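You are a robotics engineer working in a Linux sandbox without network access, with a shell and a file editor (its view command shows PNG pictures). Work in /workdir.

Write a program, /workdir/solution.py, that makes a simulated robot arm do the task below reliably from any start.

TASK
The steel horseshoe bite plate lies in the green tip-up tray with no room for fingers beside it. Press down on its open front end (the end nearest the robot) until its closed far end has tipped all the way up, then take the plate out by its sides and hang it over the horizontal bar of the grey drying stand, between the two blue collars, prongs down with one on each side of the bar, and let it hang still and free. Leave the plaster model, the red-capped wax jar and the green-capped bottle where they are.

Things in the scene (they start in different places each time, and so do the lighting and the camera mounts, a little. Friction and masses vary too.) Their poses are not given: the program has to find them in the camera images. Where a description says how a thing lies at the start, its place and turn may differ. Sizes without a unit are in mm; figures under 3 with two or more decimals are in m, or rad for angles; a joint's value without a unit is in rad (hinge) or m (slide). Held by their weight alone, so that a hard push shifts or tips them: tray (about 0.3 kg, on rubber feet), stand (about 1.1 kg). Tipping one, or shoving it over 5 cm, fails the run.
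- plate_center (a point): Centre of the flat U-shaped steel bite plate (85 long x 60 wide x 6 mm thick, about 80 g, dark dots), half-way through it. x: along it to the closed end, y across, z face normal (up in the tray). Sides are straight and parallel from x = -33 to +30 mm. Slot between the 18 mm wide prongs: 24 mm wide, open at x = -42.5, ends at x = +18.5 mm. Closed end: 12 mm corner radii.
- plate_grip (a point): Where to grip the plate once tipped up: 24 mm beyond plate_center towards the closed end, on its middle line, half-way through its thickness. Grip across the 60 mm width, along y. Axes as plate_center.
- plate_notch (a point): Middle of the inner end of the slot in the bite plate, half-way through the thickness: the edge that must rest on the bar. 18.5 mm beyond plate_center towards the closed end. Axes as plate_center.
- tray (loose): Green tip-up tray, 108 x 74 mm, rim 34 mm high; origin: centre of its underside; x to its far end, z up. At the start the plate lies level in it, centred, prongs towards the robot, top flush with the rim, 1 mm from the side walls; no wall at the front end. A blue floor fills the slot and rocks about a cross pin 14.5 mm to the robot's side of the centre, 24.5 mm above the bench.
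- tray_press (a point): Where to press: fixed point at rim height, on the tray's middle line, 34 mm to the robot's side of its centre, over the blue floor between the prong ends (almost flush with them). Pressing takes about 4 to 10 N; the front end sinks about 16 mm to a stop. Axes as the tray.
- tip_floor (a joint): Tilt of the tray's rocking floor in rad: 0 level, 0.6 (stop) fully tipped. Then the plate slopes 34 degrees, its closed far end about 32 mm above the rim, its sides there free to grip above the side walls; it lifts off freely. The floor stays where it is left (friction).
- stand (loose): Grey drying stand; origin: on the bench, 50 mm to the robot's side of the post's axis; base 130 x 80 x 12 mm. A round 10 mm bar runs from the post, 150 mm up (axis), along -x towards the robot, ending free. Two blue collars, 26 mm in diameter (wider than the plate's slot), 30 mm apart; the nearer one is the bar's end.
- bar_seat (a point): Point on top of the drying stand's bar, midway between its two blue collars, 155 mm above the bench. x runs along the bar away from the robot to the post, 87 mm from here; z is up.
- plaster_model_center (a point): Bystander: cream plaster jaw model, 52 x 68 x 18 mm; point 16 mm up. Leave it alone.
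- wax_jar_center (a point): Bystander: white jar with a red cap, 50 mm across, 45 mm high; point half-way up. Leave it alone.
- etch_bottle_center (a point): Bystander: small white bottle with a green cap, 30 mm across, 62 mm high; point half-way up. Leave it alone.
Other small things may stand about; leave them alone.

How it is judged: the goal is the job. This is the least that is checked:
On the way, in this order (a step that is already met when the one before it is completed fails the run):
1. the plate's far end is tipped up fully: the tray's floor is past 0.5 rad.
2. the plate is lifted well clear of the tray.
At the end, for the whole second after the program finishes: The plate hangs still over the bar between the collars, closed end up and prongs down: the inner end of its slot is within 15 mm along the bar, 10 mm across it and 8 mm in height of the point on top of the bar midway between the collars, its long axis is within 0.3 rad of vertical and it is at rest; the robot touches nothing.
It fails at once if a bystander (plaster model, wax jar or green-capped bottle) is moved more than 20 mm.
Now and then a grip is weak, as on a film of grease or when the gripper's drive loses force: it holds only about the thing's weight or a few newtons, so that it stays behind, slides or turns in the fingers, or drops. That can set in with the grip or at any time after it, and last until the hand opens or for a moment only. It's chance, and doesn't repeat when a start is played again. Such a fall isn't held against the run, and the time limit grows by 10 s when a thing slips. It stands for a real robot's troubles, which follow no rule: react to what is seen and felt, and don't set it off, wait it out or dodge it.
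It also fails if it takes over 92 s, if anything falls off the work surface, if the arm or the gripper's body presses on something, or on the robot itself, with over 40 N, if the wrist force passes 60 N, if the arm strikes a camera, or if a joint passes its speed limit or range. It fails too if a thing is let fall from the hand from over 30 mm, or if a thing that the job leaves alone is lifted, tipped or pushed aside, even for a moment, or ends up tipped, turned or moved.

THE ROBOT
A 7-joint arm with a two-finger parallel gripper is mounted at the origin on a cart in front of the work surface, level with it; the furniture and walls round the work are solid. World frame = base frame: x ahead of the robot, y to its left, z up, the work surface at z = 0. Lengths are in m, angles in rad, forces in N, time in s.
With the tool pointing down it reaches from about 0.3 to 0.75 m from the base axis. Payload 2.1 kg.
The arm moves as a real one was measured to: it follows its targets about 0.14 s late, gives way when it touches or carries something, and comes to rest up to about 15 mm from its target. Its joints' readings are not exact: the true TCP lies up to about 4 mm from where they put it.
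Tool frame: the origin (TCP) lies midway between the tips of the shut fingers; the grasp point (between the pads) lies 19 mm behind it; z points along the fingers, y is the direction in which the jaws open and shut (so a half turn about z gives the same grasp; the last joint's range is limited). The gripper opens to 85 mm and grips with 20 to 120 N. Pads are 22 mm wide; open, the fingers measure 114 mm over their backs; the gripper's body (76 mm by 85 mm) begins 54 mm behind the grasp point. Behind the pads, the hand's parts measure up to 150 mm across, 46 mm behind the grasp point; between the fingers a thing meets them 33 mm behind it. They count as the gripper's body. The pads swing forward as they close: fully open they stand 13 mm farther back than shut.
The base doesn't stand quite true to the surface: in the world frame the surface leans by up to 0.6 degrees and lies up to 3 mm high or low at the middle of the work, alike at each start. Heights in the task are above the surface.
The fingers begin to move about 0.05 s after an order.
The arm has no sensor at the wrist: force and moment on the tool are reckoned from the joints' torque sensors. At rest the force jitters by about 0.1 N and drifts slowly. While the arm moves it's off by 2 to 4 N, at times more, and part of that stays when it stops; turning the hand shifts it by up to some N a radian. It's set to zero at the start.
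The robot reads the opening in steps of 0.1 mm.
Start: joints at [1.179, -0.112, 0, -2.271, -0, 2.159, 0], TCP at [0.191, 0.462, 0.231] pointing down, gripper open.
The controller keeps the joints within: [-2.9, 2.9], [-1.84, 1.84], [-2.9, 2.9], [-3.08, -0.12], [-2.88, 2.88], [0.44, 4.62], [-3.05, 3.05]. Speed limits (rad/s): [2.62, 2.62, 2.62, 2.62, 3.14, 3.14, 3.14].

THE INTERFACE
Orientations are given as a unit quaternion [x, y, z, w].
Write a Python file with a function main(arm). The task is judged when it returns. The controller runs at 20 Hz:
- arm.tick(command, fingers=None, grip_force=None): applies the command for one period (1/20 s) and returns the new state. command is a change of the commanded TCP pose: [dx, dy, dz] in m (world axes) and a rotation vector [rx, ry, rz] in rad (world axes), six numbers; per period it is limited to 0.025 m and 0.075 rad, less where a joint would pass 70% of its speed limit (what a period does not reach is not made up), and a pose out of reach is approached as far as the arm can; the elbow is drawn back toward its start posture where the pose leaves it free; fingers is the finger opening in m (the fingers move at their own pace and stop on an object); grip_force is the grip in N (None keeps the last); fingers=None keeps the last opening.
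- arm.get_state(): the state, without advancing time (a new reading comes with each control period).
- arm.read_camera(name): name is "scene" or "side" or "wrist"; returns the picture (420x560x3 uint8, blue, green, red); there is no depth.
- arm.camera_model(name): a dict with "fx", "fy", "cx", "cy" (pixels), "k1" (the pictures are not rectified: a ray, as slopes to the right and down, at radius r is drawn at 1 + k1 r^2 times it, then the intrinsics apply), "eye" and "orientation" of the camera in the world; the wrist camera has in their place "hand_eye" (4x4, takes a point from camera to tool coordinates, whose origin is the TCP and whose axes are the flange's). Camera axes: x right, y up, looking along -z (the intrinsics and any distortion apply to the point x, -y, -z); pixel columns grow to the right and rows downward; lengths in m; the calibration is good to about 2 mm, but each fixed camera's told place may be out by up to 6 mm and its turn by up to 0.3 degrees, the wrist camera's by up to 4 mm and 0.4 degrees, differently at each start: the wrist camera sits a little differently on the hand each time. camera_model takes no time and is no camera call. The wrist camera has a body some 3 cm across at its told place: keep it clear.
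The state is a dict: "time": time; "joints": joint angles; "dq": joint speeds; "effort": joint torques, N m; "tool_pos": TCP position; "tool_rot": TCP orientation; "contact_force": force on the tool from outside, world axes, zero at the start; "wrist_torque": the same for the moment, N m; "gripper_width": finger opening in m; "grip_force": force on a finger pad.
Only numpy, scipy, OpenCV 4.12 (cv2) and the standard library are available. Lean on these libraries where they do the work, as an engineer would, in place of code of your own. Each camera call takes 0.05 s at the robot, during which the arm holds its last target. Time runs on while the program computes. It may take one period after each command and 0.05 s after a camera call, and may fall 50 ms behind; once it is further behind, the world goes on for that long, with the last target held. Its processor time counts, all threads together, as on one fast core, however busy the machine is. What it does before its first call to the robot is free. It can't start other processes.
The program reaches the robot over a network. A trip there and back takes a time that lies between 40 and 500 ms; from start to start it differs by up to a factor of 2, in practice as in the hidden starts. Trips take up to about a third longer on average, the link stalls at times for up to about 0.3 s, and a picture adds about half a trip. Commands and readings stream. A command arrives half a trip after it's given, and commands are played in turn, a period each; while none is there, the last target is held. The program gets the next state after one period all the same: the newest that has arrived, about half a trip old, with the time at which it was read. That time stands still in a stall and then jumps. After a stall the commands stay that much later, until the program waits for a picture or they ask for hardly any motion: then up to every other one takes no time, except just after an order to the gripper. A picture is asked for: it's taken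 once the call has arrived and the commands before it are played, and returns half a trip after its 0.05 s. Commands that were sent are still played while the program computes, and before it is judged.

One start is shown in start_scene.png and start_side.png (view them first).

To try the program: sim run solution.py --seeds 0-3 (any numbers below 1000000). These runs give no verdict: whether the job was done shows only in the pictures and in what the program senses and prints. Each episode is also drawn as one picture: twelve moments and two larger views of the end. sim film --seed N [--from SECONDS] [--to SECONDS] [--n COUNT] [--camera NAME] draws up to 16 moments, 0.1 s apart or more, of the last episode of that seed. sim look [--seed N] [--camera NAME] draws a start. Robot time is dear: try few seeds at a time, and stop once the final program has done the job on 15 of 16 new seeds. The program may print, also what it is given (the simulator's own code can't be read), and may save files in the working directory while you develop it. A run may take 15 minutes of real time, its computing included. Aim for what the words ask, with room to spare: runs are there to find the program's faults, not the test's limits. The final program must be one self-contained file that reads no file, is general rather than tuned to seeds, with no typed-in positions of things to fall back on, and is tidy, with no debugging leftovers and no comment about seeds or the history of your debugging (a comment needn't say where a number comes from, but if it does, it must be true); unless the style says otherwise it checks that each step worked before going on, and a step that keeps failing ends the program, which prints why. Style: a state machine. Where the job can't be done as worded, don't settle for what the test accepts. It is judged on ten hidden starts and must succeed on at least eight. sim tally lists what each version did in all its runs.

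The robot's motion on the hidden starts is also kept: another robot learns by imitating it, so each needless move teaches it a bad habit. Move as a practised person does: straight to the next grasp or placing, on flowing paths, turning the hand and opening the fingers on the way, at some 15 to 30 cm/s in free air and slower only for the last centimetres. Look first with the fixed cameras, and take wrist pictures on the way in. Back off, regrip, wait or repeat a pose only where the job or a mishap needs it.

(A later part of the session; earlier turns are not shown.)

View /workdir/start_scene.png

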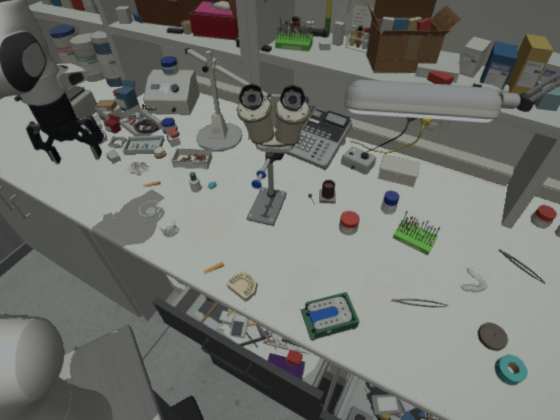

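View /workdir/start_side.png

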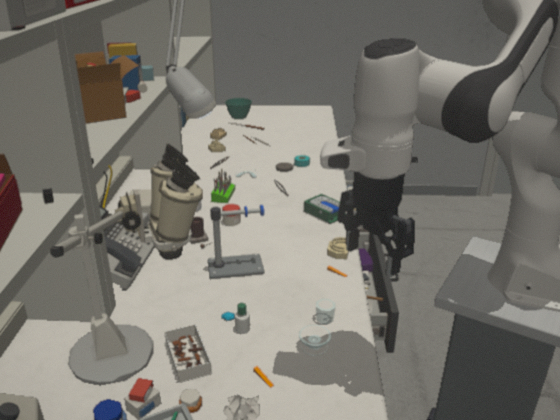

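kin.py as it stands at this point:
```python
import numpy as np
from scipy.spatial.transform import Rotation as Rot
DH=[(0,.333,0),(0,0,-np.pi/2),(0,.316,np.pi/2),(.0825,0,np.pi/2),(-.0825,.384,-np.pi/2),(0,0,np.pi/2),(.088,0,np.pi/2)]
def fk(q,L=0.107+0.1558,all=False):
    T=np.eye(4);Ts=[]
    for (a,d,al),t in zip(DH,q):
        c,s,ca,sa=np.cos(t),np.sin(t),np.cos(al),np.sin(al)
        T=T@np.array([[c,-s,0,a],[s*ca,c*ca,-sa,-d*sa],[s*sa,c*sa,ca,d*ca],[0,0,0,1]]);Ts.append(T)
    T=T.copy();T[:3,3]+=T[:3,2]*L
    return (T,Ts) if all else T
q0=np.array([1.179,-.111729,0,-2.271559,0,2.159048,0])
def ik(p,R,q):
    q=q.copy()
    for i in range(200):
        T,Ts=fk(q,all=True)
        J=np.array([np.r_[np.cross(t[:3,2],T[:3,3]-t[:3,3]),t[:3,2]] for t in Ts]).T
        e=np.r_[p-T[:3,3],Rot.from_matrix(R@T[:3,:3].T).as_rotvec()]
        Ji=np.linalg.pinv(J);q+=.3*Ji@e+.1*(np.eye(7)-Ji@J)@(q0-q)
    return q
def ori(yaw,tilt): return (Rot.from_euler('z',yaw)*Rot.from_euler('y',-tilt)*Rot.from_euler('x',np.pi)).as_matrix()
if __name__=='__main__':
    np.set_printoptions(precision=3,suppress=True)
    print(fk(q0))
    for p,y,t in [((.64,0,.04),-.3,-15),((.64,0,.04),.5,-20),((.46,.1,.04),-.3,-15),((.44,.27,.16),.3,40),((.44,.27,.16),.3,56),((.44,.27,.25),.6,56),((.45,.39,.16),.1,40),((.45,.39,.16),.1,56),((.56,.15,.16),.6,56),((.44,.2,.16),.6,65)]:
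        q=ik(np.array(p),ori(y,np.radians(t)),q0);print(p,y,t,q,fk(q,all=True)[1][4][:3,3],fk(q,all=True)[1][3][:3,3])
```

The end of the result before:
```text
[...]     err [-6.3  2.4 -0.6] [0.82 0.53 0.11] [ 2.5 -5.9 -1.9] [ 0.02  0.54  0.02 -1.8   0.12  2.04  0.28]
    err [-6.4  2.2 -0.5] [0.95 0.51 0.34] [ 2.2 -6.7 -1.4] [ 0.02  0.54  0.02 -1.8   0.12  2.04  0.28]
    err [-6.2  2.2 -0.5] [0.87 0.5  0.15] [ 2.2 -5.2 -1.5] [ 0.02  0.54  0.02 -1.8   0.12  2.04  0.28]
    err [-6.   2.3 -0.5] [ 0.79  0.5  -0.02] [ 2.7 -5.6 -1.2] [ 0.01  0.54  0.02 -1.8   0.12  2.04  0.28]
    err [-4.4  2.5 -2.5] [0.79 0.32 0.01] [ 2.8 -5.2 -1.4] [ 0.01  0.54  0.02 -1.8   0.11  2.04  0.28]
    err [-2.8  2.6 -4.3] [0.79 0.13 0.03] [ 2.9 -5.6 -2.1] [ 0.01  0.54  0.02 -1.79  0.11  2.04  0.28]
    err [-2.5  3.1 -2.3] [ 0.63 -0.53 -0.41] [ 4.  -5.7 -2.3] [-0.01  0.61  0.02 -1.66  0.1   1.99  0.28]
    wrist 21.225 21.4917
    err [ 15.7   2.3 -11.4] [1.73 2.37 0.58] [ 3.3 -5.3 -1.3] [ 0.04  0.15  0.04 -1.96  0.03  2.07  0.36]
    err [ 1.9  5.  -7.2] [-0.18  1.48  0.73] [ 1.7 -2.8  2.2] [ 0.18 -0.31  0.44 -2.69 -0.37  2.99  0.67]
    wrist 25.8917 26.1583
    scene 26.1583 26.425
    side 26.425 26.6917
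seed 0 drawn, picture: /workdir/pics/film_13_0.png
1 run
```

```bash
cd /workdir; cat > v.py <<'E'
import pickle,glob,cv2,numpy as np
log,pics=pickle.load(open(sorted(glob.glob('d/e*.pkl'))[-1],'rb'))
W=[p[1] for p in pics if p[0]=='wrist'][1:]
W=[cv2.resize(w,None,fx=1.6,fy=1.6,interpolation=cv2.INTER_CUBIC) for w in W]
cv2.imwrite('w.png',np.vstack([np.hstack(W[i:i+2]) for i in (0,2,4)]))
E
python3 v.py; python3 -c "import matplotlib; print(matplotlib.__version__)"
```

View /workdir/w.png

View /workdir/pics/film_13_0.png

```text
Traceback (most recent call last):
  File "<string>", line 1, in <module>
    import matplotlib; print(matplotlib.__version__)
    ^^^^^^^^^^^^^^^^^
ModuleNotFoundError: No module named 'matplotlib'
```

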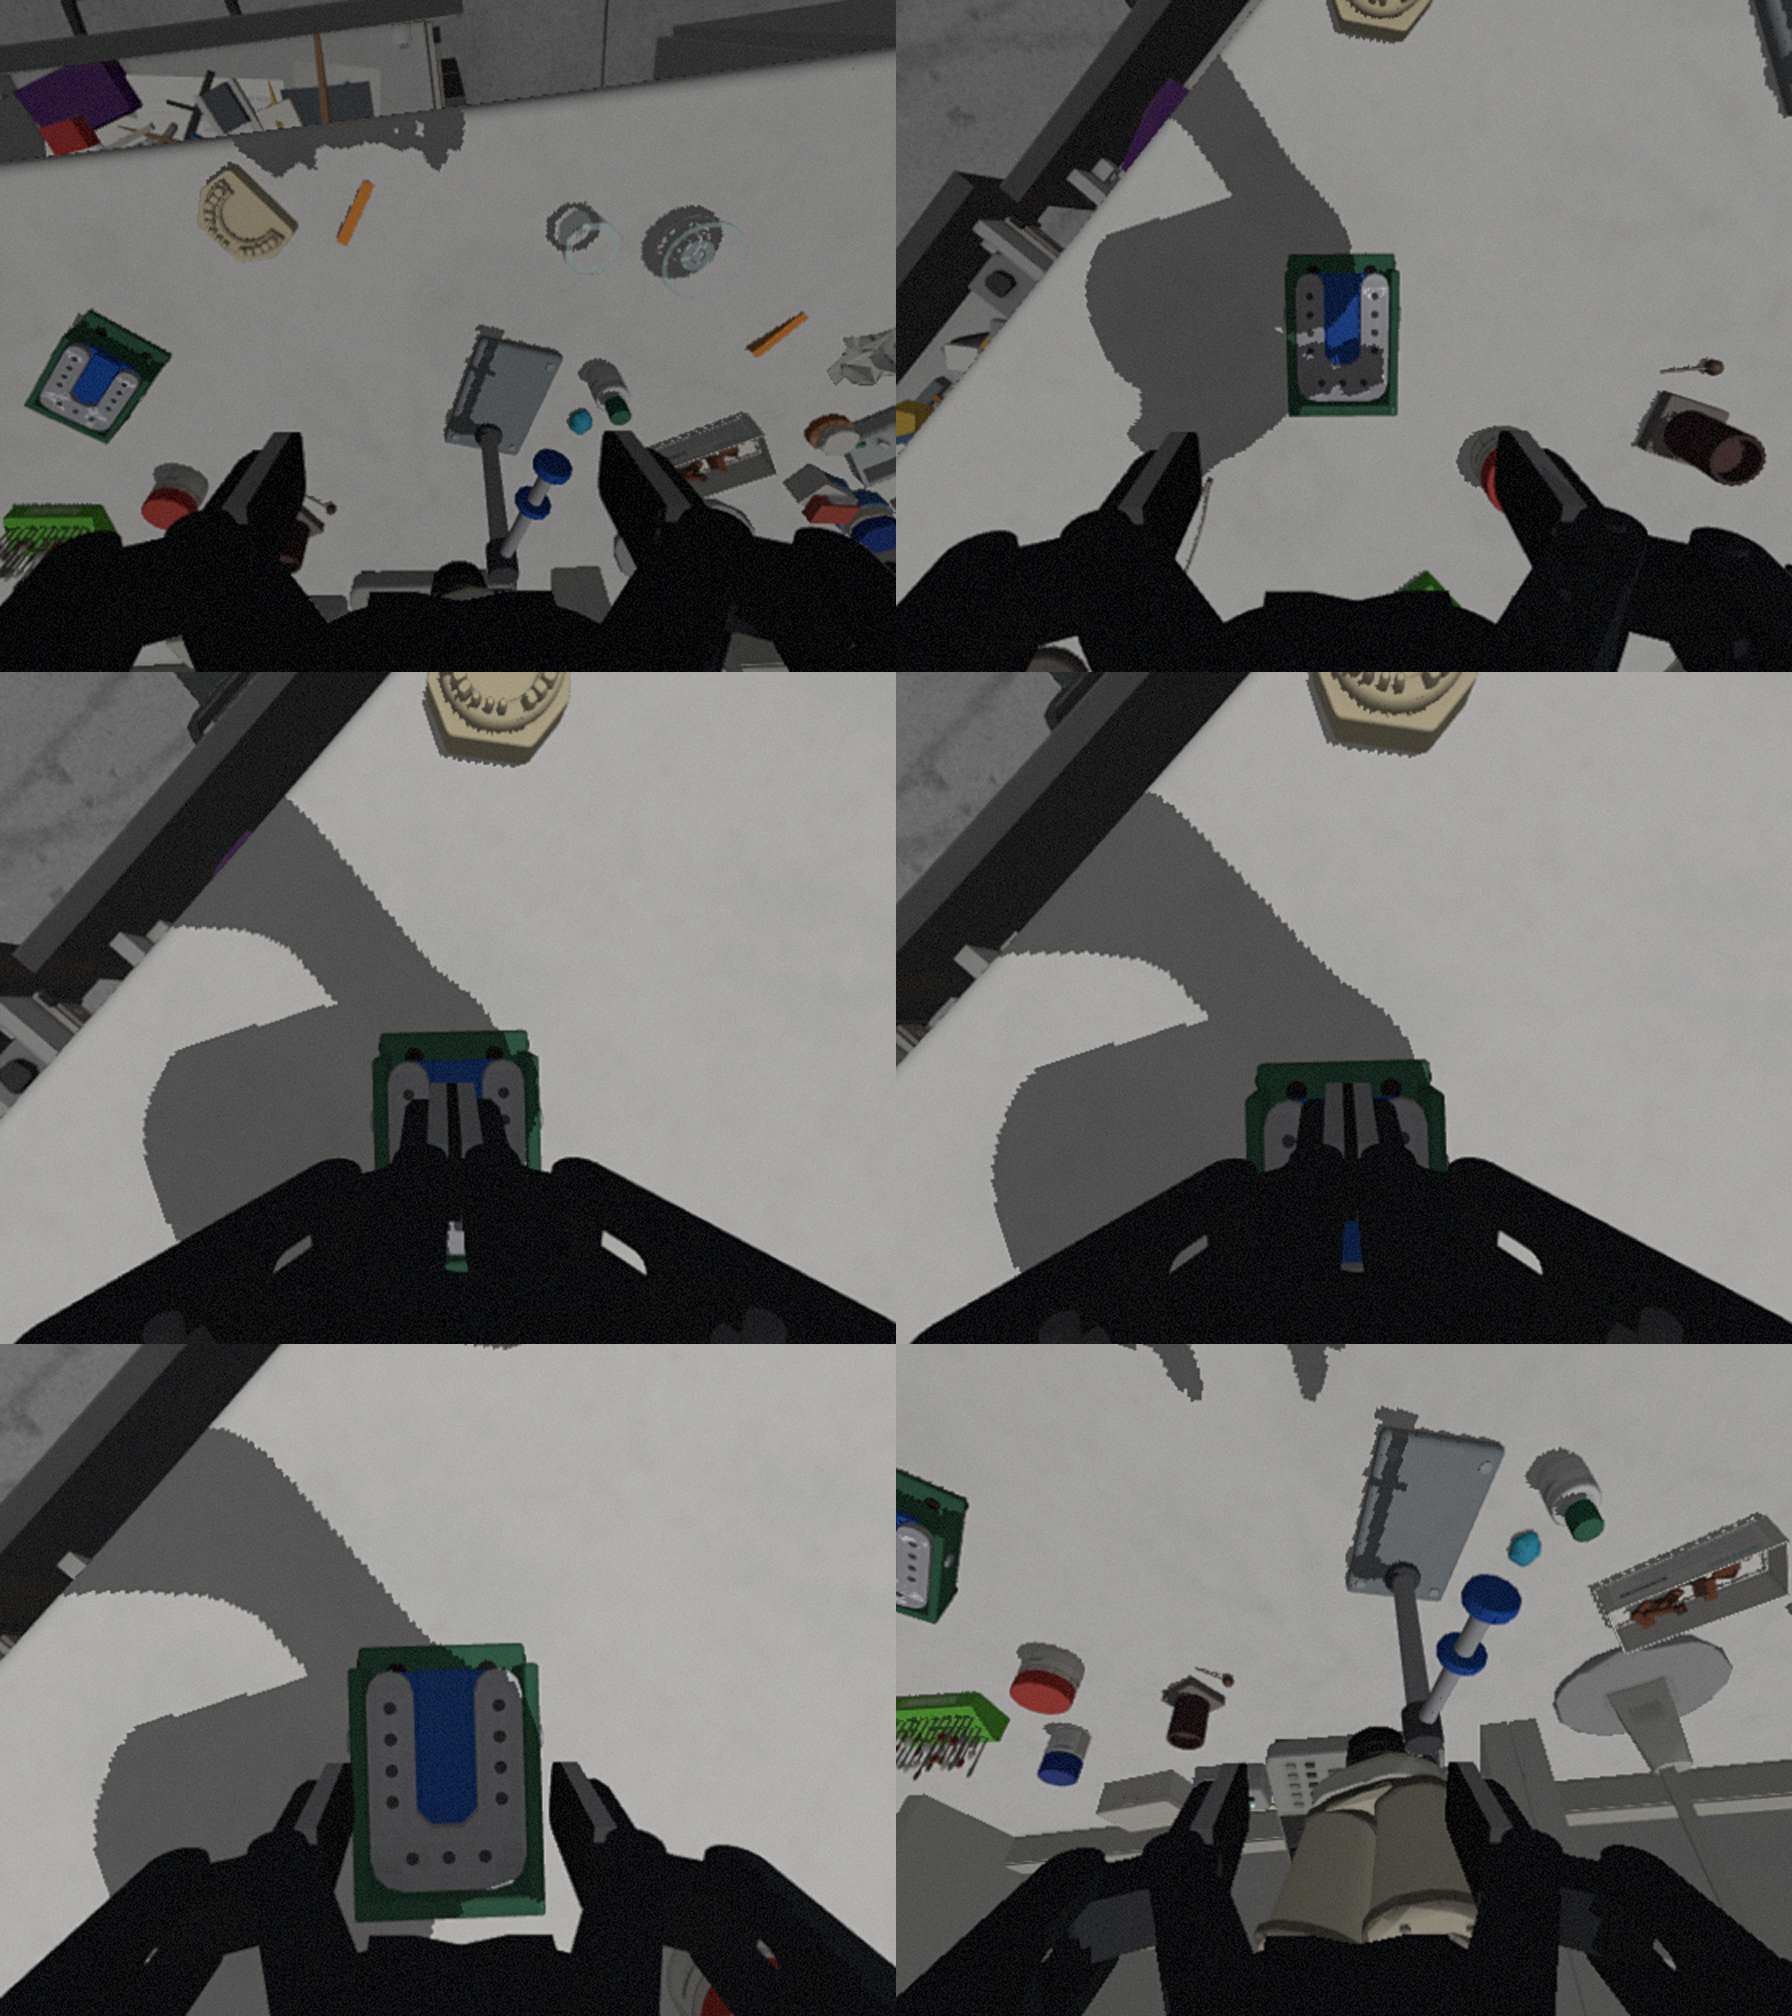

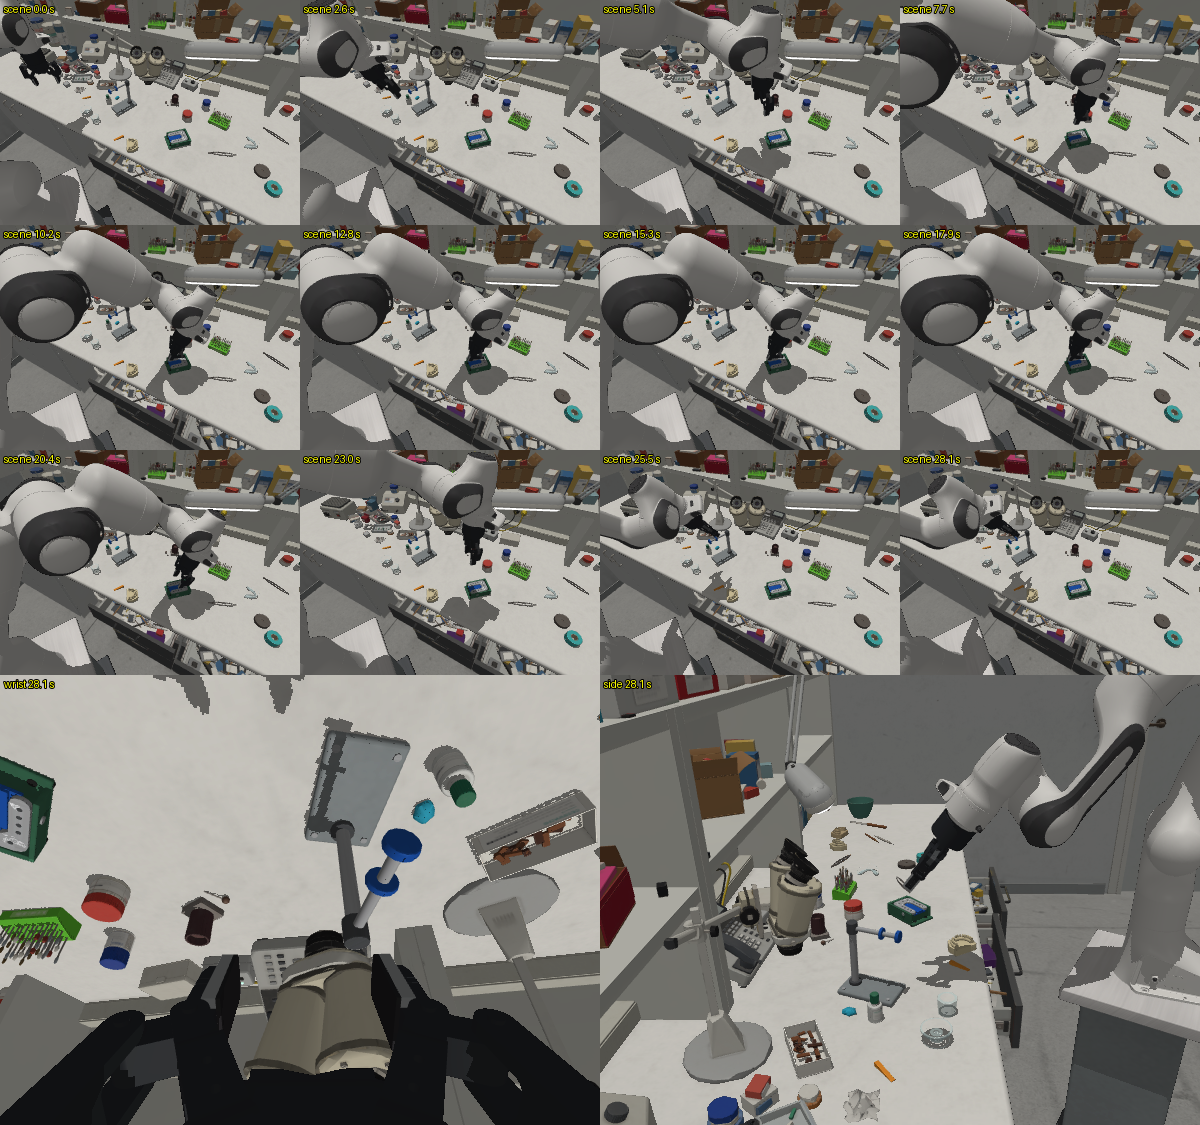

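```bash
cd /workdir; sed -i 's/L=0.107+0.1558/L=0.2808/' kin.py; cat > id.py <<'E'
import pickle,glob,numpy as np
from kin import *
from scipy.optimize import least_squares
np.set_printoptions(precision=3,suppress=True,linewidth=200)
log,pics=pickle.load(open(sorted(glob.glob('d/e*.pkl'))[0],'rb'))
print(fk(log[100][2]['joints'])[:3,3],log[100][2]['tool_pos'])
def jac(q):
    T,Ts=fk(q,all=True)
    return np.array([np.r_[np.cross(t[:3,2],T[:3,3]-t[:3,3]),t[:3,2]] for t in Ts]).T
for i in list(range(0,50,2))+list(range(110,260,2)):
    p,r,s=log[i]
    e=np.r_[p-s['tool_pos'],(Rot.from_quat(r)*Rot.from_quat(s['tool_rot']).inv()).as_rotvec()]
    print(i,'%.2f'%s['time'],(e[:3]*1e3).round(1),(np.linalg.pinv(jac(s['joints']))@e*1e3).round(1),s['dq'],s['contact_force'].round(1))
E
python3 id.py
```

```text
[0.606 0.028 0.209] [0.606 0.028 0.209]
0 0.78 [ 0.  -0.1  0. ] [-0.1 -0.2 -0.1 -0.3 -0.1  0.1  0.2] [ 0.    -0.     0.001  0.     0.     0.001  0.   ] [-0.  -0.1 -0. ]
2 0.88 [ 1.2 -1.8  0.3] [-1.8 -5.7 -1.3 -6.1 -1.4  2.8  4.3] [-0.    -0.001 -0.     0.001  0.001 -0.001 -0.   ] [ 0.  -0.   0.1]
4 0.97 [ 4.9 -7.5  1.4] [ -7.7 -23.7  -5.3 -25.4  -5.7  11.8  17.7] [-0.001  0.    -0.     0.    -0.001  0.001 -0.001] [ 0.1 -0.1 -0. ]
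6 1.07 [ 12.  -18.3   3.4] [-18.7 -57.9 -12.8 -61.9 -13.9  28.9  43.2] [ 0.    -0.    -0.008 -0.006 -0.001  0.001  0.001] [-0.2 -0.   0.2]
8 1.18 [ 21.4 -33.2   7.1] [ -33.6 -108.6  -22.6 -114.6  -26.4   54.2   80.3] [-0.033 -0.001 -0.035 -0.031 -0.001  0.001  0.051] [-0.4  0.4  0.3]
10 1.27 [ 30.7 -50.4  12.3] [ -49.7 -169.5  -32.3 -175.   -43.6   81.8  117.8] [-0.097 -0.083 -0.065 -0.137 -0.     0.1    0.175] [-0.3  0.6  1.1]
12 1.38 [ 37.8 -67.   17.4] [ -66.4 -225.   -39.  -226.9  -63.5  101.9  151.6] [-0.183 -0.249 -0.098 -0.297 -0.089  0.181  0.3  ] [-1.6  1.6 -1.6]
14 1.48 [ 40.9 -78.8  20.5] [ -83.2 -263.   -41.4 -258.3  -78.   112.7  176.1] [-0.277 -0.44  -0.123 -0.447 -0.184  0.222  0.417] [-0.6  2.  -1.3]
16 1.57 [ 40.8 -84.5  21.1] [ -99.9 -277.6  -38.5 -264.4  -88.1  113.8  188.6] [-0.376 -0.604 -0.135 -0.554 -0.24   0.234  0.484] [-1.1  1.7 -0.5]
18 1.68 [ 38.  -83.5  19.4] [-113.7 -268.4  -31.1 -247.   -92.   106.4  187.3] [-0.465 -0.708 -0.131 -0.604 -0.268  0.231  0.502] [ 0.3  2.2 -1.4]
20 1.77 [ 33.2 -76.3  16.4] [-120.2 -239.3  -21.6 -212.4  -88.1   93.8  172.5] [-0.523 -0.734 -0.119 -0.597 -0.264  0.219  0.477] [ 2.   0.5 -1.4]
22 1.88 [ 27.2 -64.2  13. ] [-115.7 -196.5  -12.2 -169.   -77.1   78.9  147.8] [-0.543 -0.685 -0.095 -0.54  -0.233  0.206  0.42 ] [ 2.2  0.3 -1.1]
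24 1.98 [ 20.4 -49.1   9.8] [ -99.7 -148.4   -3.6 -124.6  -61.8   63.8  118.3] [-0.515 -0.579 -0.061 -0.451 -0.185  0.188  0.344] [3.3 0.3 0.3]
26 2.08 [ 13.5 -33.3   7. ] [ -75.6 -102.7    3.9  -85.4  -45.4   49.2   88.7] [-0.441 -0.443 -0.025 -0.347 -0.124  0.16   0.261] [ 1.3 -1.9 -0.6]
28 2.17 [  7.2 -19.1   4.8] [-49.4 -65.7  10.1 -54.9 -31.1  36.   62.8] [-0.33  -0.299 -0.    -0.24  -0.066  0.126  0.177] [ 2.4 -0.8 -1.1]
30 2.27 [ 2.7 -9.1  3.5] [-29.4 -41.5  15.1 -34.9 -22.1  25.7  44.9] [-0.194 -0.167 -0.    -0.144 -0.017  0.085  0.097] [-0.2 -1.3  0.6]
32 2.38 [ 0.7 -4.1  3.2] [-19.3 -29.9  18.3 -24.4 -18.8  19.2  36. ] [-0.082 -0.064 -0.    -0.065  0.     0.051  0.045] [ 1.2 -1.7 -0.7]
34 2.48 [-0.  -2.7  3.5] [-15.9 -27.1  19.1 -20.6 -18.1  15.5  32. ] [-0.013  0.002  0.    -0.016  0.     0.028  0.027] [ 1.5 -1.2 -0.6]
36 2.58 [-0.  -2.8  3.7] [-15.4 -27.1  18.5 -19.5 -18.   13.7  29.9] [-0.007  0.     0.017 -0.005  0.     0.009  0.015] [ 1.9 -1.3 -0.5]
38 2.67 [ 0.1 -3.   3.7] [-15.  -27.   16.9 -19.3 -17.   13.2  28.2] [-0.023 -0.     0.035 -0.001  0.001  0.005  0.004] [ 2.  -1.1 -0.5]
40 2.77 [-0.1 -3.   3.5] [-14.1 -26.9  15.1 -19.4 -15.1  13.1  26.7] [-0.036 -0.     0.04   0.001  0.     0.002  0.001] [ 1.9 -1.3 -0.7]
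42 2.88 [-0.3 -2.8  3.4] [-12.8 -26.8  13.5 -19.4 -12.9  13.1  25. ] [-0.038 -0.001  0.038 -0.001 -0.001  0.004 -0.001] [ 1.9 -1.5 -0.6]
44 2.98 [-0.6 -2.4  3.3] [-11.3 -26.7  12.1 -19.3 -10.7  12.9  23.4] [-0.037  0.     0.036 -0.001  0.001  0.003 -0.001] [ 2.4 -1.2 -0.5]
46 3.08 [-0.9 -2.1  3.3] [ -9.9 -26.7  10.8 -19.1  -8.7  12.8  21.9] [-0.035 -0.     0.034 -0.003 -0.     0.004 -0.001] [ 3.1 -1.1 -0.8]
48 3.17 [-1.2 -1.8  3.3] [ -8.6 -26.6   9.5 -18.9  -6.8  12.6  20.5] [-0.033 -0.     0.034 -0.002 -0.001  0.004  0.   ] [ 3.  -1.4 -0.8]
110 6.81 [ 0.7 -0.2  5.6] [  2.1   2.3  -2.3  19.3  -3.7 -23.4  18.2] [-0.022 -0.     0.022  0.001  0.     0.001  0.001] [ 3.6 -4.8 -2. ]
112 6.91 [0.3 0.  3.9] [  1.7   4.9  -2.   19.   -2.6 -23.6  17.5] [-0.004 -0.     0.005  0.    -0.001 -0.    -0.001] [ 3.5 -4.6 -2. ]
114 7.01 [-1.1  0.3 -1.4] [  0.1  13.2  -1.   18.2   1.8 -24.   14.5] [-0.023  0.     0.027  0.    -0.001  0.     0.005] [ 3.4 -4.8 -2.1]
116 7.11 [ -3.5   0.7 -11. ] [ -2.7  28.2   0.5  17.    8.9 -24.4   9.4] [-0.053  0.     0.062 -0.     0.    -0.011  0.004] [ 3.2 -4.5 -1.9]
118 7.21 [ -6.1   1.3 -23.8] [ -6.2  48.6   2.5  15.3  18.3 -22.5   3.1] [-0.075  0.02   0.079  0.001 -0.    -0.038  0.   ] [ 3.7 -3.9 -1.6]
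120 7.31 [ -8.4   2.5 -36.5] [ -9.8  69.5   4.9  14.   29.2 -19.3  -4. ] [-0.088  0.084  0.088 -0.001 -0.001 -0.042  0.   ] [ 4.4 -5.3 -1.5]
122 7.41 [-10.1   4.1 -45.6] [-13.5  85.7   7.8  14.8  40.1 -17.2 -11.2] [-0.097  0.174  0.097 -0.     0.    -0.028 -0.001] [ 4.2 -5.6 -0.9]
124 7.51 [-10.7   5.8 -48.5] [-17.   93.9  10.7  18.9  49.3 -17.6 -17.4] [-0.104  0.258  0.106  0.     0.    -0.005 -0.   ] [ 5.  -4.1 -0.5]
126 7.61 [ -9.6   7.  -44.8] [-19.6  92.6  13.1  25.9  54.  -20.1 -22. ] [-0.105  0.311  0.108  0.     0.043 -0.     0.   ] [ 4.4 -4.3 -1.4]
128 7.71 [ -6.5   7.  -35.5] [-20.3  82.   13.8  33.4  50.9 -22.6 -24.7] [-0.103  0.321  0.104  0.     0.068  0.001 -0.   ] [ 4.2 -4.1 -2.7]
130 7.81 [ -1.9   6.4 -22.7] [-19.2  63.9  13.2  38.9  43.9 -24.4 -25. ] [-0.097  0.291  0.099  0.006  0.056  0.    -0.   ] [ 4.3 -4.8 -2.5]
132 7.91 [ 2.3  5.8 -9.7] [-17.1  41.5  11.7  39.2  36.1 -25.1 -23.4] [-0.088  0.238  0.09   0.039  0.035 -0.    -0.   ] [ 4.8 -4.6 -2.2]
134 8.01 [4.5 5.3 0.2] [-14.8  21.3  10.2  34.7  30.1 -25.2 -21.2] [-0.075  0.163  0.075  0.056  0.011  0.     0.001] [ 3.1 -5.4 -2.2]
136 8.11 [4.8 5.  5.2] [-13.2   9.    9.3  29.3  26.7 -25.  -19.2] [-0.06   0.077  0.062  0.047 -0.    -0.     0.002] [ 4.3 -4.4 -2.1]
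138 8.21 [4.1 4.7 6.3] [-12.    4.9   8.5  25.7  24.3 -24.8 -17.5] [-0.05   0.007  0.052  0.023 -0.001 -0.     0.002] [ 3.7 -4.9 -1.5]
140 8.31 [2.9 4.2 5.5] [-11.1   4.8   7.8  23.1  22.2 -24.6 -16.1] [-0.044  0.001  0.047  0.028  0.    -0.    -0.   ] [ 2.9 -5.  -0.9]
142 8.41 [2.  3.8 4.8] [-10.3   4.8   7.1  21.   20.3 -24.3 -14.8] [-0.041  0.     0.044  0.015  0.    -0.002  0.   ] [ 2.6 -5.3 -1. ]
144 8.51 [1.6 3.4 4.5] [ -9.5   4.7   6.5  20.1  18.4 -24.1 -13.5] [-0.041  0.     0.044  0.003 -0.     0.     0.   ] [ 3.1 -5.2 -1.1]
146 8.61 [1.6 3.  4.5] [ -8.8   4.6   5.9  20.   16.7 -23.9 -12.4] [-0.038 -0.     0.042 -0.001  0.001  0.     0.001] [ 2.9 -5.5 -1.4]
148 8.71 [1.6 2.7 4.5] [ -8.    4.5   5.3  19.9  15.  -23.7 -11.2] [-0.037 -0.     0.039 -0.     0.    -0.001 -0.001] [ 2.8 -5.5 -1.2]
150 8.81 [1.7 2.3 4.5] [ -7.4   4.4   4.7  19.9  13.3 -23.6 -10.1] [-0.035 -0.001  0.039 -0.     0.     0.    -0.   ] [ 3.  -5.4 -1.4]
152 8.91 [1.7 2.  4.6] [ -6.7   4.4   4.2  19.8  11.8 -23.4  -9.1] [-0.033 -0.     0.035  0.001  0.     0.     0.001] [ 3.  -5.4 -1.3]
154 9.28 [1.7 1.2 4.5] [ -4.7   4.2   2.7  19.7   7.3 -22.9  -6.1] [-0.01  -0.001  0.01   0.001  0.    -0.001 -0.001] [ 2.5 -5.9 -1. ]
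156 9.38 [1.5 1.3 3.5] [ -4.5   5.    2.8  18.1   7.2 -20.5  -6. ] [-0.002  0.001  0.001 -0.001 -0.    -0.001 -0.   ] [ 2.7 -5.9 -1. ]
158 9.47 [0.8 1.5 0.4] [ -4.1   7.5   3.   13.3   7.6 -13.2  -6.3] [-0.007  0.     0.011 -0.     0.001 -0.     0.001] [ 2.8 -6.1 -1.1]
160 9.57 [-0.5  1.6 -4.8] [-3.5 11.7  3.1  5.   7.7 -0.7 -6.5] [-0.02   0.     0.025 -0.002 -0.001  0.    -0.001] [ 2.6 -6.  -1.2]
162 9.68 [ -2.    1.7 -11.6] [-2.5 17.   3.3 -5.7  7.7 15.6 -6.6] [-0.025  0.006  0.03   0.     0.001  0.001 -0.   ] [ 2.5 -6.7 -0.8]
164 9.78 [ -3.3   1.8 -17.9] [ -1.4  21.1   3.4 -17.1   7.7  33.2  -6.8] [-0.024  0.037  0.031 -0.     0.     0.     0.   ] [ 2.7 -7.1 -0.7]
166 9.88 [ -3.6   1.9 -21.5] [ -0.6  21.4   3.3 -27.    7.6  49.1  -6.9] [-0.021  0.073  0.031 -0.01  -0.     0.022 -0.   ] [ 3.3 -6.6  0.1]
168 9.97 [ -3.5   1.7 -20.8] [ -0.3  18.1   3.1 -30.6   7.2  53.5  -6.8] [-0.018  0.094  0.032 -0.053 -0.     0.124 -0.001] [ 2.6 -7.7  0.7]
170 10.07 [ -2.8   1.4 -16. ] [ -0.6  12.    2.7 -27.1   6.4  45.8  -6.4] [-0.014  0.099  0.031 -0.075 -0.001  0.158 -0.001] [ 2.7 -5.3 -1.3]
172 10.18 [-1.4  0.9 -9.1] [ -1.2   4.1   2.1 -20.3   5.4  32.9  -5.8] [-0.013  0.088  0.029 -0.068 -0.     0.139 -0.001] [ 4.2 -5.2 -1.5]
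174 10.28 [ 0.   0.3 -3.1] [ -1.7  -3.    1.5 -14.4   4.4  21.5  -5.1] [-0.013  0.059  0.024 -0.044  0.     0.09   0.   ] [ 3.9 -6.7 -2.2]
176 10.38 [ 0.8 -0.   0.3] [ -1.8  -7.2   1.  -11.4   3.4  15.3  -4.5] [-0.017  0.024  0.022 -0.016  0.001  0.037 -0.   ] [ 3.5 -5.9 -1.4]
178 10.47 [ 1.  -0.3  1.1] [ -1.5  -8.2   0.6 -10.6   2.5  13.6  -4. ] [-0.019 -0.001  0.019  0.002  0.001  0.002 -0.001] [ 3.6 -5.4 -1.5]
180 10.57 [ 0.8 -0.4  1.1] [ -1.1  -8.2   0.3 -10.6   1.6  13.2  -3.4] [-0.019  0.     0.018 -0.    -0.001  0.005  0.001] [ 3.5 -5.5 -1.2]
182 10.68 [ 0.7 -0.4  1.1] [ -0.6  -8.2   0.1 -10.6   0.8  13.   -2.8] [-0.018  0.001  0.017 -0.    -0.     0.002  0.   ] [ 3.6 -5.6 -1.3]
184 10.78 [ 0.7 -0.5  1.1] [ -0.2  -8.2  -0.2 -10.7  -0.   13.   -2.3] [-0.017 -0.     0.017  0.001 -0.001  0.001 -0.   ] [ 3.4 -5.5 -1. ]
186 10.88 [ 0.7 -0.6  1.1] [  0.2  -8.2  -0.4 -10.7  -0.8  13.   -1.8] [-0.014 -0.     0.017 -0.    -0.     0.001  0.001] [ 3.3 -5.4 -0.8]
188 10.97 [ 0.7 -0.8  1.1] [  0.5  -8.2  -0.7 -10.7  -1.5  13.   -1.4] [-0.015 -0.001  0.016  0.    -0.     0.001  0.001] [ 3.5 -5.4 -1.2]
190 11.07 [ 0.7 -1.   1. ] [  0.7  -8.2  -1.  -10.7  -2.1  13.   -0.9] [-0.013 -0.     0.015 -0.     0.001  0.    -0.   ] [ 3.4 -5.4 -1.4]
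192 11.18 [ 0.7 -1.1  1. ] [  1.   -8.2  -1.3 -10.7  -2.8  13.   -0.5] [-0.013  0.     0.014 -0.001  0.     0.001  0.   ] [ 3.2 -5.6 -1.6]
194 12.07 [ 0.9 -1.5  1. ] [ 1.9 -7.4 -2.  -9.4 -4.8 12.5  0.8] [-0.     0.001 -0.     0.001  0.     0.     0.   ] [ 3.1 -5.5 -2. ]
196 12.18 [ 3.3 -1.5  1. ] [ 1.8 -1.1 -2.1  1.4 -5.1  8.1  1.2] [-0.     0.001  0.001 -0.    -0.001 -0.     0.001] [ 3.1 -5.6 -2. ]
198 12.28 [ 3.6 -1.5  1. ] [ 1.8 -0.2 -2.1  2.8 -5.2  7.5  1.3] [-0.003  0.     0.004  0.    -0.     0.001 -0.001] [ 2.9 -5.5 -2. ]
200 12.38 [ 3.6 -1.6  1. ] [ 1.9 -0.2 -2.2  2.8 -5.5  7.3  1.5] [-0.008 -0.001  0.009  0.    -0.     0.001  0.001] [ 2.9 -5.4 -1.8]
202 12.47 [ 3.6 -1.6  1. ] [ 2.1 -0.2 -2.4  2.8 -5.9  7.2  1.8] [-0.01   0.     0.01   0.    -0.001  0.002 -0.001] [ 3.  -5.4 -1.9]
204 12.57 [ 3.5 -1.7  0.9] [ 2.3 -0.2 -2.6  2.8 -6.4  7.2  2.1] [-0.011  0.     0.011 -0.001 -0.     0.001 -0.   ] [ 3.1 -5.3 -1.8]
206 12.68 [ 3.5 -1.8  0.9] [ 2.6 -0.2 -2.7  2.8 -6.9  7.2  2.4] [-0.01  -0.001  0.01  -0.001  0.     0.001  0.   ] [ 3.1 -5.4 -2. ]
208 12.78 [ 3.5 -1.8  0.9] [ 2.8 -0.2 -2.9  2.8 -7.4  7.3  2.7] [-0.009  0.     0.009 -0.001 -0.    -0.001  0.001] [ 3.3 -5.1 -2. ]
210 12.88 [ 3.5 -1.9  0.9] [ 3.  -0.2 -3.1  2.8 -7.8  7.3  3. ] [-0.009 -0.     0.009 -0.     0.001  0.    -0.001] [ 3.3 -5.3 -1.9]
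212 12.97 [ 3.8 -2.   0.9] [ 3.2  0.6 -3.3  4.2 -8.2  6.7  3.3] [-0.009 -0.     0.008 -0.001 -0.001 -0.    -0.001] [ 3.5 -5.5 -1.9]
214 13.07 [ 6.2 -2.1  0.9] [ 3.2  6.9 -3.5 15.  -9.   2.3  4. ] [-0.009 -0.     0.008 -0.001 -0.001  0.     0.001] [ 3.6 -5.4 -1.8]
216 13.18 [ 6.5 -2.2  0.9] [ 3.4  7.8 -3.7 16.3 -9.4  1.7  4.3] [-0.007 -0.001  0.008 -0.001  0.     0.001  0.001] [ 3.5 -5.4 -1.8]
218 13.28 [ 6.4 -2.2  0.8] [ 3.6  7.8 -3.8 16.3 -9.7  1.6  4.5] [-0.006  0.     0.006  0.    -0.001  0.001 -0.   ] [ 3.4 -5.7 -1.9]
220 13.38 [ 6.4 -2.3  0.8] [  3.7   7.8  -3.9  16.2 -10.1   1.6   4.8] [-0.008  0.     0.006  0.002 -0.001 -0.    -0.001] [ 3.2 -5.6 -1.8]
222 13.47 [ 6.3 -2.3  0.7] [  3.9   7.8  -4.   16.  -10.4   1.7   5. ] [-0.007 -0.     0.007  0.002  0.001  0.     0.001] [ 2.8 -5.5 -1.8]
224 13.57 [ 6.2 -2.4  0.7] [  4.1   7.8  -4.1  15.9 -10.7   1.7   5.2] [-0.007 -0.     0.005  0.    -0.     0.    -0.   ] [ 2.8 -5.5 -1.8]
226 13.68 [ 6.2 -2.4  0.7] [  4.2   7.8  -4.2  15.9 -11.    1.7   5.4] [-0.006  0.001  0.006 -0.001  0.001 -0.    -0.   ] [ 2.8 -5.6 -1.9]
228 13.78 [ 6.2 -2.5  0.6] [  4.3   7.8  -4.4  15.9 -11.3   1.7   5.6] [-0.007  0.001  0.006 -0.     0.     0.    -0.001] [ 3.  -5.5 -1.9]
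230 13.88 [ 6.2 -2.2  0.6] [  4.8   7.8  -4.3  15.9 -11.4   1.8   6.2] [-0.005  0.     0.006 -0.001 -0.002 -0.001 -0.   ] [ 3.  -5.5 -1.8]
232 13.97 [6.2 0.2 0.6] [  7.4   8.   -3.   16.1 -10.9   2.2   9.9] [-0.005  0.     0.006  0.    -0.003 -0.    -0.   ] [ 2.8 -5.4 -1.8]
234 14.07 [6.2 0.4 0.6] [  7.7   8.   -3.   16.2 -11.    2.3  10.5] [-0.004 -0.     0.008  0.     0.     0.     0.   ] [ 2.9 -5.5 -1.9]
236 14.18 [ 6.3 -0.3  0.6] [  7.3   8.   -3.6  16.2 -11.3   2.2  10.8] [ 0.     0.     0.02   0.     0.     0.001 -0.001] [ 2.8 -5.5 -1.6]
238 14.28 [ 6.3 -1.6  0.6] [  6.5   8.   -4.8  16.2 -11.8   2.1  11.1] [-0.    -0.001  0.018  0.    -0.     0.002 -0.   ] [ 2.5 -5.4 -1.8]
240 14.38 [ 6.3 -2.4  0.5] [  6.    8.   -5.4  16.1 -12.2   2.   11.3] [-0.     0.     0.007 -0.    -0.     0.001  0.   ] [ 2.5 -5.5 -1.7]
242 14.47 [ 6.3 -2.5  0.5] [  5.9   8.   -5.6  16.1 -12.2   2.   11.3] [-0.001 -0.     0.001  0.001 -0.     0.001 -0.   ] [ 2.6 -5.9 -1.8]
244 14.57 [ 6.3 -2.5  0.5] [  5.9   8.   -5.5  16.1 -12.    1.9  11.4] [ 0.001  0.    -0.    -0.    -0.001 -0.    -0.   ] [ 2.5 -5.9 -1.7]
246 14.68 [ 6.3 -2.5  0.5] [  5.8   8.   -5.5  16.1 -11.9   1.9  11.4] [ 0.    -0.     0.001  0.    -0.001 -0.001  0.   ] [ 2.6 -5.9 -1.9]
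248 14.78 [ 6.3 -2.1  0.6] [  6.1   8.   -5.3  16.2 -11.7   2.   11.8] [-0.    -0.001 -0.001 -0.001 -0.001  0.     0.001] [ 2.6 -5.9 -1.9]
250 14.88 [6.3 0.3 0.6] [  8.7   8.3  -4.   16.4 -11.1   2.3  15.4] [-0.001 -0.     0.001 -0.    -0.002  0.     0.002] [ 2.6 -6.  -1.8]
252 14.97 [6.3 0.6 0.5] [  9.    8.3  -3.9  16.5 -11.1   2.4  15.9] [-0.     0.     0.006  0.001 -0.001  0.001  0.001] [ 2.6 -6.  -2. ]
254 15.07 [ 6.3 -0.2  0.5] [  8.6   8.3  -4.5  16.5 -11.4   2.3  16.1] [ 0.    -0.     0.018 -0.001  0.     0.002  0.   ] [ 2.4 -6.4 -1.6]
256 15.18 [ 6.4 -1.4  0.5] [  7.8   8.3  -5.6  16.5 -11.9   2.1  16.4] [ 0.001  0.     0.017  0.    -0.001  0.001 -0.   ] [ 1.8 -6.3 -1.5]
258 15.28 [ 6.4 -2.1  0.5] [  7.3   8.3  -6.2  16.5 -12.2   2.   16.6] [ 0.    -0.001  0.007 -0.001 -0.     0.001 -0.001] [ 2.1 -6.5 -1.3]
```

```bash
cd /workdir; cat > id2.py <<'E'
import pickle,glob,numpy as np
from kin import *
np.set_printoptions(precision=3,suppress=True,linewidth=220)
log,pics=pickle.load(open(sorted(glob.glob('d/e*.pkl'))[0],'rb'))
def jac(q):
    T,Ts=fk(q,all=True)
    return T,np.array([np.r_[np.cross(t[:3,2],T[:3,3]-t[:3,3]),t[:3,2]] for t in Ts]).T
Q=np.array([l[2]['joints'] for l in log]);DQ=np.array([l[2]['dq'] for l in log])
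def sim(k,W=np.ones(7),lim=9):
    q=Q[0].copy();out=[]
    for p,r,s in log:
        for it in range(3):
            T,J=jac(q);Ji=np.linalg.pinv(J)
            e=np.r_[p-T[:3,3],(Rot.from_quat(r)*Rot.from_matrix(T[:3,:3]).inv()).as_rotvec()]
            q=q+Ji@e
            if it==0:
                n=k*(np.eye(7)-Ji@J)@(W*(q0-q));q+=n*min(1,lim/(1e-9+abs(n).max()))
        out.append(q.copy())
    return np.array(out)
if __name__=='__main__':
  for k in (.01,.015,.02,.025,.03,.04,.05,.1):
    C=sim(k);print(k,np.std(C[:-7]-Q[7:],0)*1e3)
  k=min((.01,.015,.02,.025,.03,.04,.05,.1),key=lambda k:np.std(sim(k)[:-7,2]-Q[7:,2]))
  C=sim(k)
  for i in range(4,len(Q),6): print(i,((C[i-4]-Q[i]-.14*DQ[i])*1e3).round(0),DQ[i].round(2))
E
python3 id2.py
```

```text
0.01 [123.983  28.518 145.885  20.131 170.799  23.212 120.247]
0.015 [124.955  28.115 146.574  20.104 169.144  23.173 119.148]
0.02 [126.279  27.924 147.69   20.096 168.117  23.187 118.442]
0.025 [127.569  27.818 148.794  20.095 167.255  23.2   117.83 ]
0.03 [128.743  27.753 149.789  20.095 166.431  23.201 117.234]
0.04 [130.717  27.675 151.422  20.096 164.784  23.168 116.025]
0.05 [132.275  27.63  152.666  20.097 163.135  23.106 114.804]
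0.1 [136.645  27.536 155.966  20.119 156.122  22.774 109.577]
4 [ 0. -1.  0.  0.  0. -1.  0.] [-0.  0. -0.  0. -0.  0. -0.]
10 [  1. -43.   4. -31. -15.   8.   6.] [-0.1  -0.08 -0.06 -0.14 -0.    0.1   0.18]
16 [ 24. -47.  11. -35.  -5.   5.  -0.] [-0.38 -0.6  -0.13 -0.55 -0.24  0.23  0.48]
22 [ 43. -18.   7. -19. -13.   9.  20.] [-0.54 -0.69 -0.09 -0.54 -0.23  0.21  0.42]
28 [ 41. -13. -13.  -9. -38.   7.  43.] [-0.33 -0.3  -0.   -0.24 -0.07  0.13  0.18]
34 [ 20. -30. -14. -17. -48.   6.  50.] [-0.01  0.    0.   -0.02  0.    0.03  0.03]
40 [ 25. -29. -24. -18. -45.   7.  49.] [-0.04 -0.    0.04  0.    0.    0.    0.  ]
46 [ 33. -29. -31. -17. -42.   6.  47.] [-0.04 -0.    0.03 -0.   -0.    0.   -0.  ]
52 [ 39. -29. -38. -16. -40.   6.  45.] [-0. -0.  0. -0.  0.  0.  0.]
58 [ 48. -19. -45. -10. -37.   5.  40.] [-0.08  0.   -0.   -0.    0.   -0.    0.  ]
64 [ 80.  32. -64.  34. -30.  -9.  16.] [-0.24  0.14 -0.19  0.08  0.02 -0.   -0.  ]
70 [116.  24. -75.  32. -35. -20.  27.] [-0.31  0.66 -0.34  0.55  0.18 -0.15 -0.17]
76 [ 160.    4. -121.   15.  -15.  -12.    7.] [-0.3   0.94 -0.26  0.91  0.34 -0.37 -0.14]
82 [ 191.    5. -177.    8.   42.  -15.  -38.] [-0.33  0.84 -0.05  0.93  0.27 -0.44 -0.01]
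88 [ 189.   14. -200.   12.   87.  -29.  -49.] [-0.18  0.43  0.    0.52  0.09 -0.25  0.  ]
94 [ 210.   31. -239.   23.  102.  -35.  -49.] [-0.1   0.02  0.11  0.06  0.   -0.04  0.  ]
100 [ 235.   34. -268.   25.  102.  -37.  -49.] [-0.09 -0.    0.1   0.    0.    0.   -0.  ]
106 [ 260.   34. -294.   24.  101.  -36.  -49.] [-0.08 -0.    0.09  0.    0.    0.    0.  ]
112 [ 282.   34. -317.   23.  102.  -36.  -51.] [-0. -0.  0.  0. -0. -0. -0.]
118 [ 298.   42. -337.   22.  111.  -30.  -58.] [-0.08  0.02  0.08  0.   -0.   -0.04  0.  ]
124 [ 304.   39. -348.   24.  159.  -35.  -89.] [-0.1   0.26  0.11  0.    0.   -0.   -0.  ]
130 [ 299.   35. -350.   40.  190.  -52. -124.] [-0.1   0.29  0.1   0.01  0.06  0.   -0.  ]
136 [ 303.   40. -356.   32.  207.  -59. -136.] [-0.06  0.08  0.06  0.05 -0.   -0.    0.  ]
142 [ 313.   47. -366.   28.  206.  -58. -134.] [-0.04  0.    0.04  0.02  0.   -0.    0.  ]
148 [ 322.   46. -375.   29.  204.  -58. -133.] [-0.04 -0.    0.04 -0.    0.   -0.   -0.  ]
154 [ 333.   46. -387.   29.  203.  -58. -133.] [-0.01 -0.    0.01  0.    0.   -0.   -0.  ]
160 [ 335.   46. -390.   27.  203.  -55. -132.] [-0.02  0.    0.03 -0.   -0.    0.   -0.  ]
166 [ 342.   41. -392.    6.  211.  -24. -138.] [-0.02  0.07  0.03 -0.01 -0.    0.02 -0.  ]
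172 [ 345.   29. -392.    5.  223.  -35. -146.] [-0.01  0.09  0.03 -0.07 -0.    0.14 -0.  ]
178 [ 349.   33. -393.   -1.  225.  -26. -147.] [-0.02 -0.    0.02  0.    0.    0.   -0.  ]
184 [ 353.   32. -397.   -1.  224.  -27. -147.] [-0.02 -0.    0.02  0.   -0.    0.   -0.  ]
190 [ 355.   32. -400.   -1.  223.  -26. -146.] [-0.01 -0.    0.01 -0.    0.    0.   -0.  ]
196 [ 358.   32. -402.   -1.  222.  -26. -146.] [-0.  0.  0. -0. -0. -0.  0.]
202 [ 356.   40. -403.   13.  223.  -33. -145.] [-0.01  0.    0.01  0.   -0.    0.   -0.  ]
208 [ 358.   39. -404.   13.  222.  -32. -145.] [-0.01  0.    0.01 -0.   -0.   -0.    0.  ]
214 [ 359.   39. -406.   13.  221.  -32. -144.] [-0.01 -0.    0.01 -0.   -0.    0.    0.  ]
220 [ 357.   47. -405.   26.  221.  -38. -143.] [-0.01  0.    0.01  0.   -0.   -0.   -0.  ]
226 [ 358.   47. -406.   26.  220.  -38. -143.] [-0.01  0.    0.01 -0.    0.   -0.   -0.  ]
232 [ 359.   46. -407.   26.  221.  -37. -142.] [-0.    0.    0.01  0.   -0.   -0.   -0.  ]
238 [ 361.   46. -410.   26.  221.  -38. -138.] [-0.   -0.    0.02  0.   -0.    0.   -0.  ]
244 [ 360.   46. -408.   26.  220.  -37. -137.] [ 0.  0. -0. -0. -0. -0. -0.]
250 [ 360.   46. -407.   26.  220.  -37. -137.] [-0. -0.  0. -0. -0.  0.  0.]
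256 [ 362.   46. -410.   27.  220.  -37. -132.] [ 0.    0.    0.02  0.   -0.    0.   -0.  ]
262 [ 362.   46. -409.   26.  220.  -37. -132.] [-0. -0.  0.  0.  0. -0. -0.]
268 [ 361.   45. -408.   27.  219.  -37. -131.] [ 0.  0.  0.  0.  0. -0. -0.]
274 [ 362.   45. -409.   26.  220.  -37. -136.] [-0.02 -0.   -0.   -0.   -0.   -0.   -0.  ]
280 [ 361.   45. -408.   26.  220.  -37. -135.] [ 0.  0.  0.  0. -0.  0. -0.]
286 [ 361.   45. -408.   26.  220.  -37. -135.] [-0.  0.  0. -0. -0. -0. -0.]
292 [ 362.   45. -409.   26.  221.  -37. -140.] [-0.02  0.   -0.    0.   -0.    0.    0.  ]
298 [ 361.   45. -408.   26.  220.  -37. -139.] [ 0.  0.  0. -0. -0.  0.  0.]
304 [ 361.   45. -408.   26.  220.  -37. -139.] [ 0. -0. -0. -0. -0.  0.  0.]
310 [ 361.   40. -409.   22.  218.  -42. -137.] [-0.   -0.    0.    0.01 -0.    0.   -0.  ]
316 [ 361.   40. -409.   23.  218.  -42. -137.] [ 0. -0.  0. -0.  0. -0. -0.]
322 [ 361.   40. -409.   23.  218.  -42. -137.] [-0.  0. -0.  0.  0.  0. -0.]
328 [ 361.   35. -410.   20.  215.  -47. -136.] [-0.    0.    0.    0.01  0.    0.    0.  ]
334 [ 361.   35. -410.   20.  215.  -47. -135.] [ 0.  0.  0.  0.  0.  0. -0.]
340 [ 361.   35. -410.   20.  216.  -47. -135.] [-0. -0.  0. -0. -0.  0. -0.]
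346 [ 358.   43. -409.   29.  218.  -54. -137.] [-0.01  0.   -0.    0.03 -0.01  0.    0.  ]
352 [ 346.   58. -407.   41.  228.  -60. -142.] [-0.04  0.1   0.    0.23 -0.02 -0.11  0.  ]
358 [ 335.   49. -403.   35.  232.  -62. -146.] [-0.02  0.12 -0.    0.19 -0.01 -0.07  0.  ]
364 [ 331.   48. -401.   37.  231.  -64. -145.] [ 0.    0.01  0.    0.02 -0.   -0.01  0.  ]
370 [ 330.   49. -399.   38.  230.  -63. -144.] [ 0.  0. -0.  0. -0. -0. -0.]
376 [ 328.   48. -398.   38.  230.  -63. -144.] [-0. -0. -0. -0. -0. -0. -0.]
382 [ 327.   48. -396.   38.  229.  -63. -143.] [-0.  0. -0. -0. -0. -0. -0.]
388 [ 364.  -12. -420.  -42.  213.  -22. -125.] [-0.   -0.17  0.02 -0.07 -0.04  0.03 -0.  ]
394 [ 444.   -4. -477.  -61.  141.    9.  -89.] [ 0.09 -0.85  0.01 -0.59 -0.12  0.17  0.17]
400 [ 487.   20. -503.  -29.   41.   30.  -25.] [ 0.07 -0.67  0.01 -0.47 -0.1   0.08  0.13]
406 [ 503.   -4. -506.  -15.   15.   15.    0.] [-0.   -0.04  0.   -0.1  -0.01  0.07  0.  ]
412 [ 505.  -33. -504.  -30.    1.    3.    8.] [ 0.06 -0.01  0.01 -0.09 -0.01  0.17 -0.  ]
418 [ 502.  -52. -507.  -35.  -57.  -13.   46.] [ 0.16 -0.29  0.12 -0.43 -0.04  0.47 -0.  ]
424 [ 471.  -48. -492.  -20. -157.  -37.  123.] [ 0.25 -0.44  0.2  -0.64 -0.1   0.71  0.02]
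430 [ 413.  -33. -459.   -1. -246.  -63.  180.] [ 0.21 -0.34  0.29 -0.57 -0.29  0.76  0.24]
436 [ 365.  -15. -425.   13. -312.  -76.  228.] [ 0.   -0.15  0.36 -0.32 -0.45  0.57  0.4 ]
442 [ 338.   -0. -402.   19. -383.  -71.  285.] [-0.18 -0.05  0.32 -0.1  -0.3   0.27  0.26]
448 [ 331.    2. -379.   19. -415.  -60.  321.] [-0.05 -0.    0.04 -0.01 -0.06  0.04  0.03]
454 [ 324.    2. -371.   17. -410.  -56.  318.] [ 0.    0.    0.    0.   -0.02 -0.    0.02]
460 [ 320.    2. -367.   17. -402.  -56.  311.] [ 0.   -0.    0.    0.   -0.02  0.    0.02]
```

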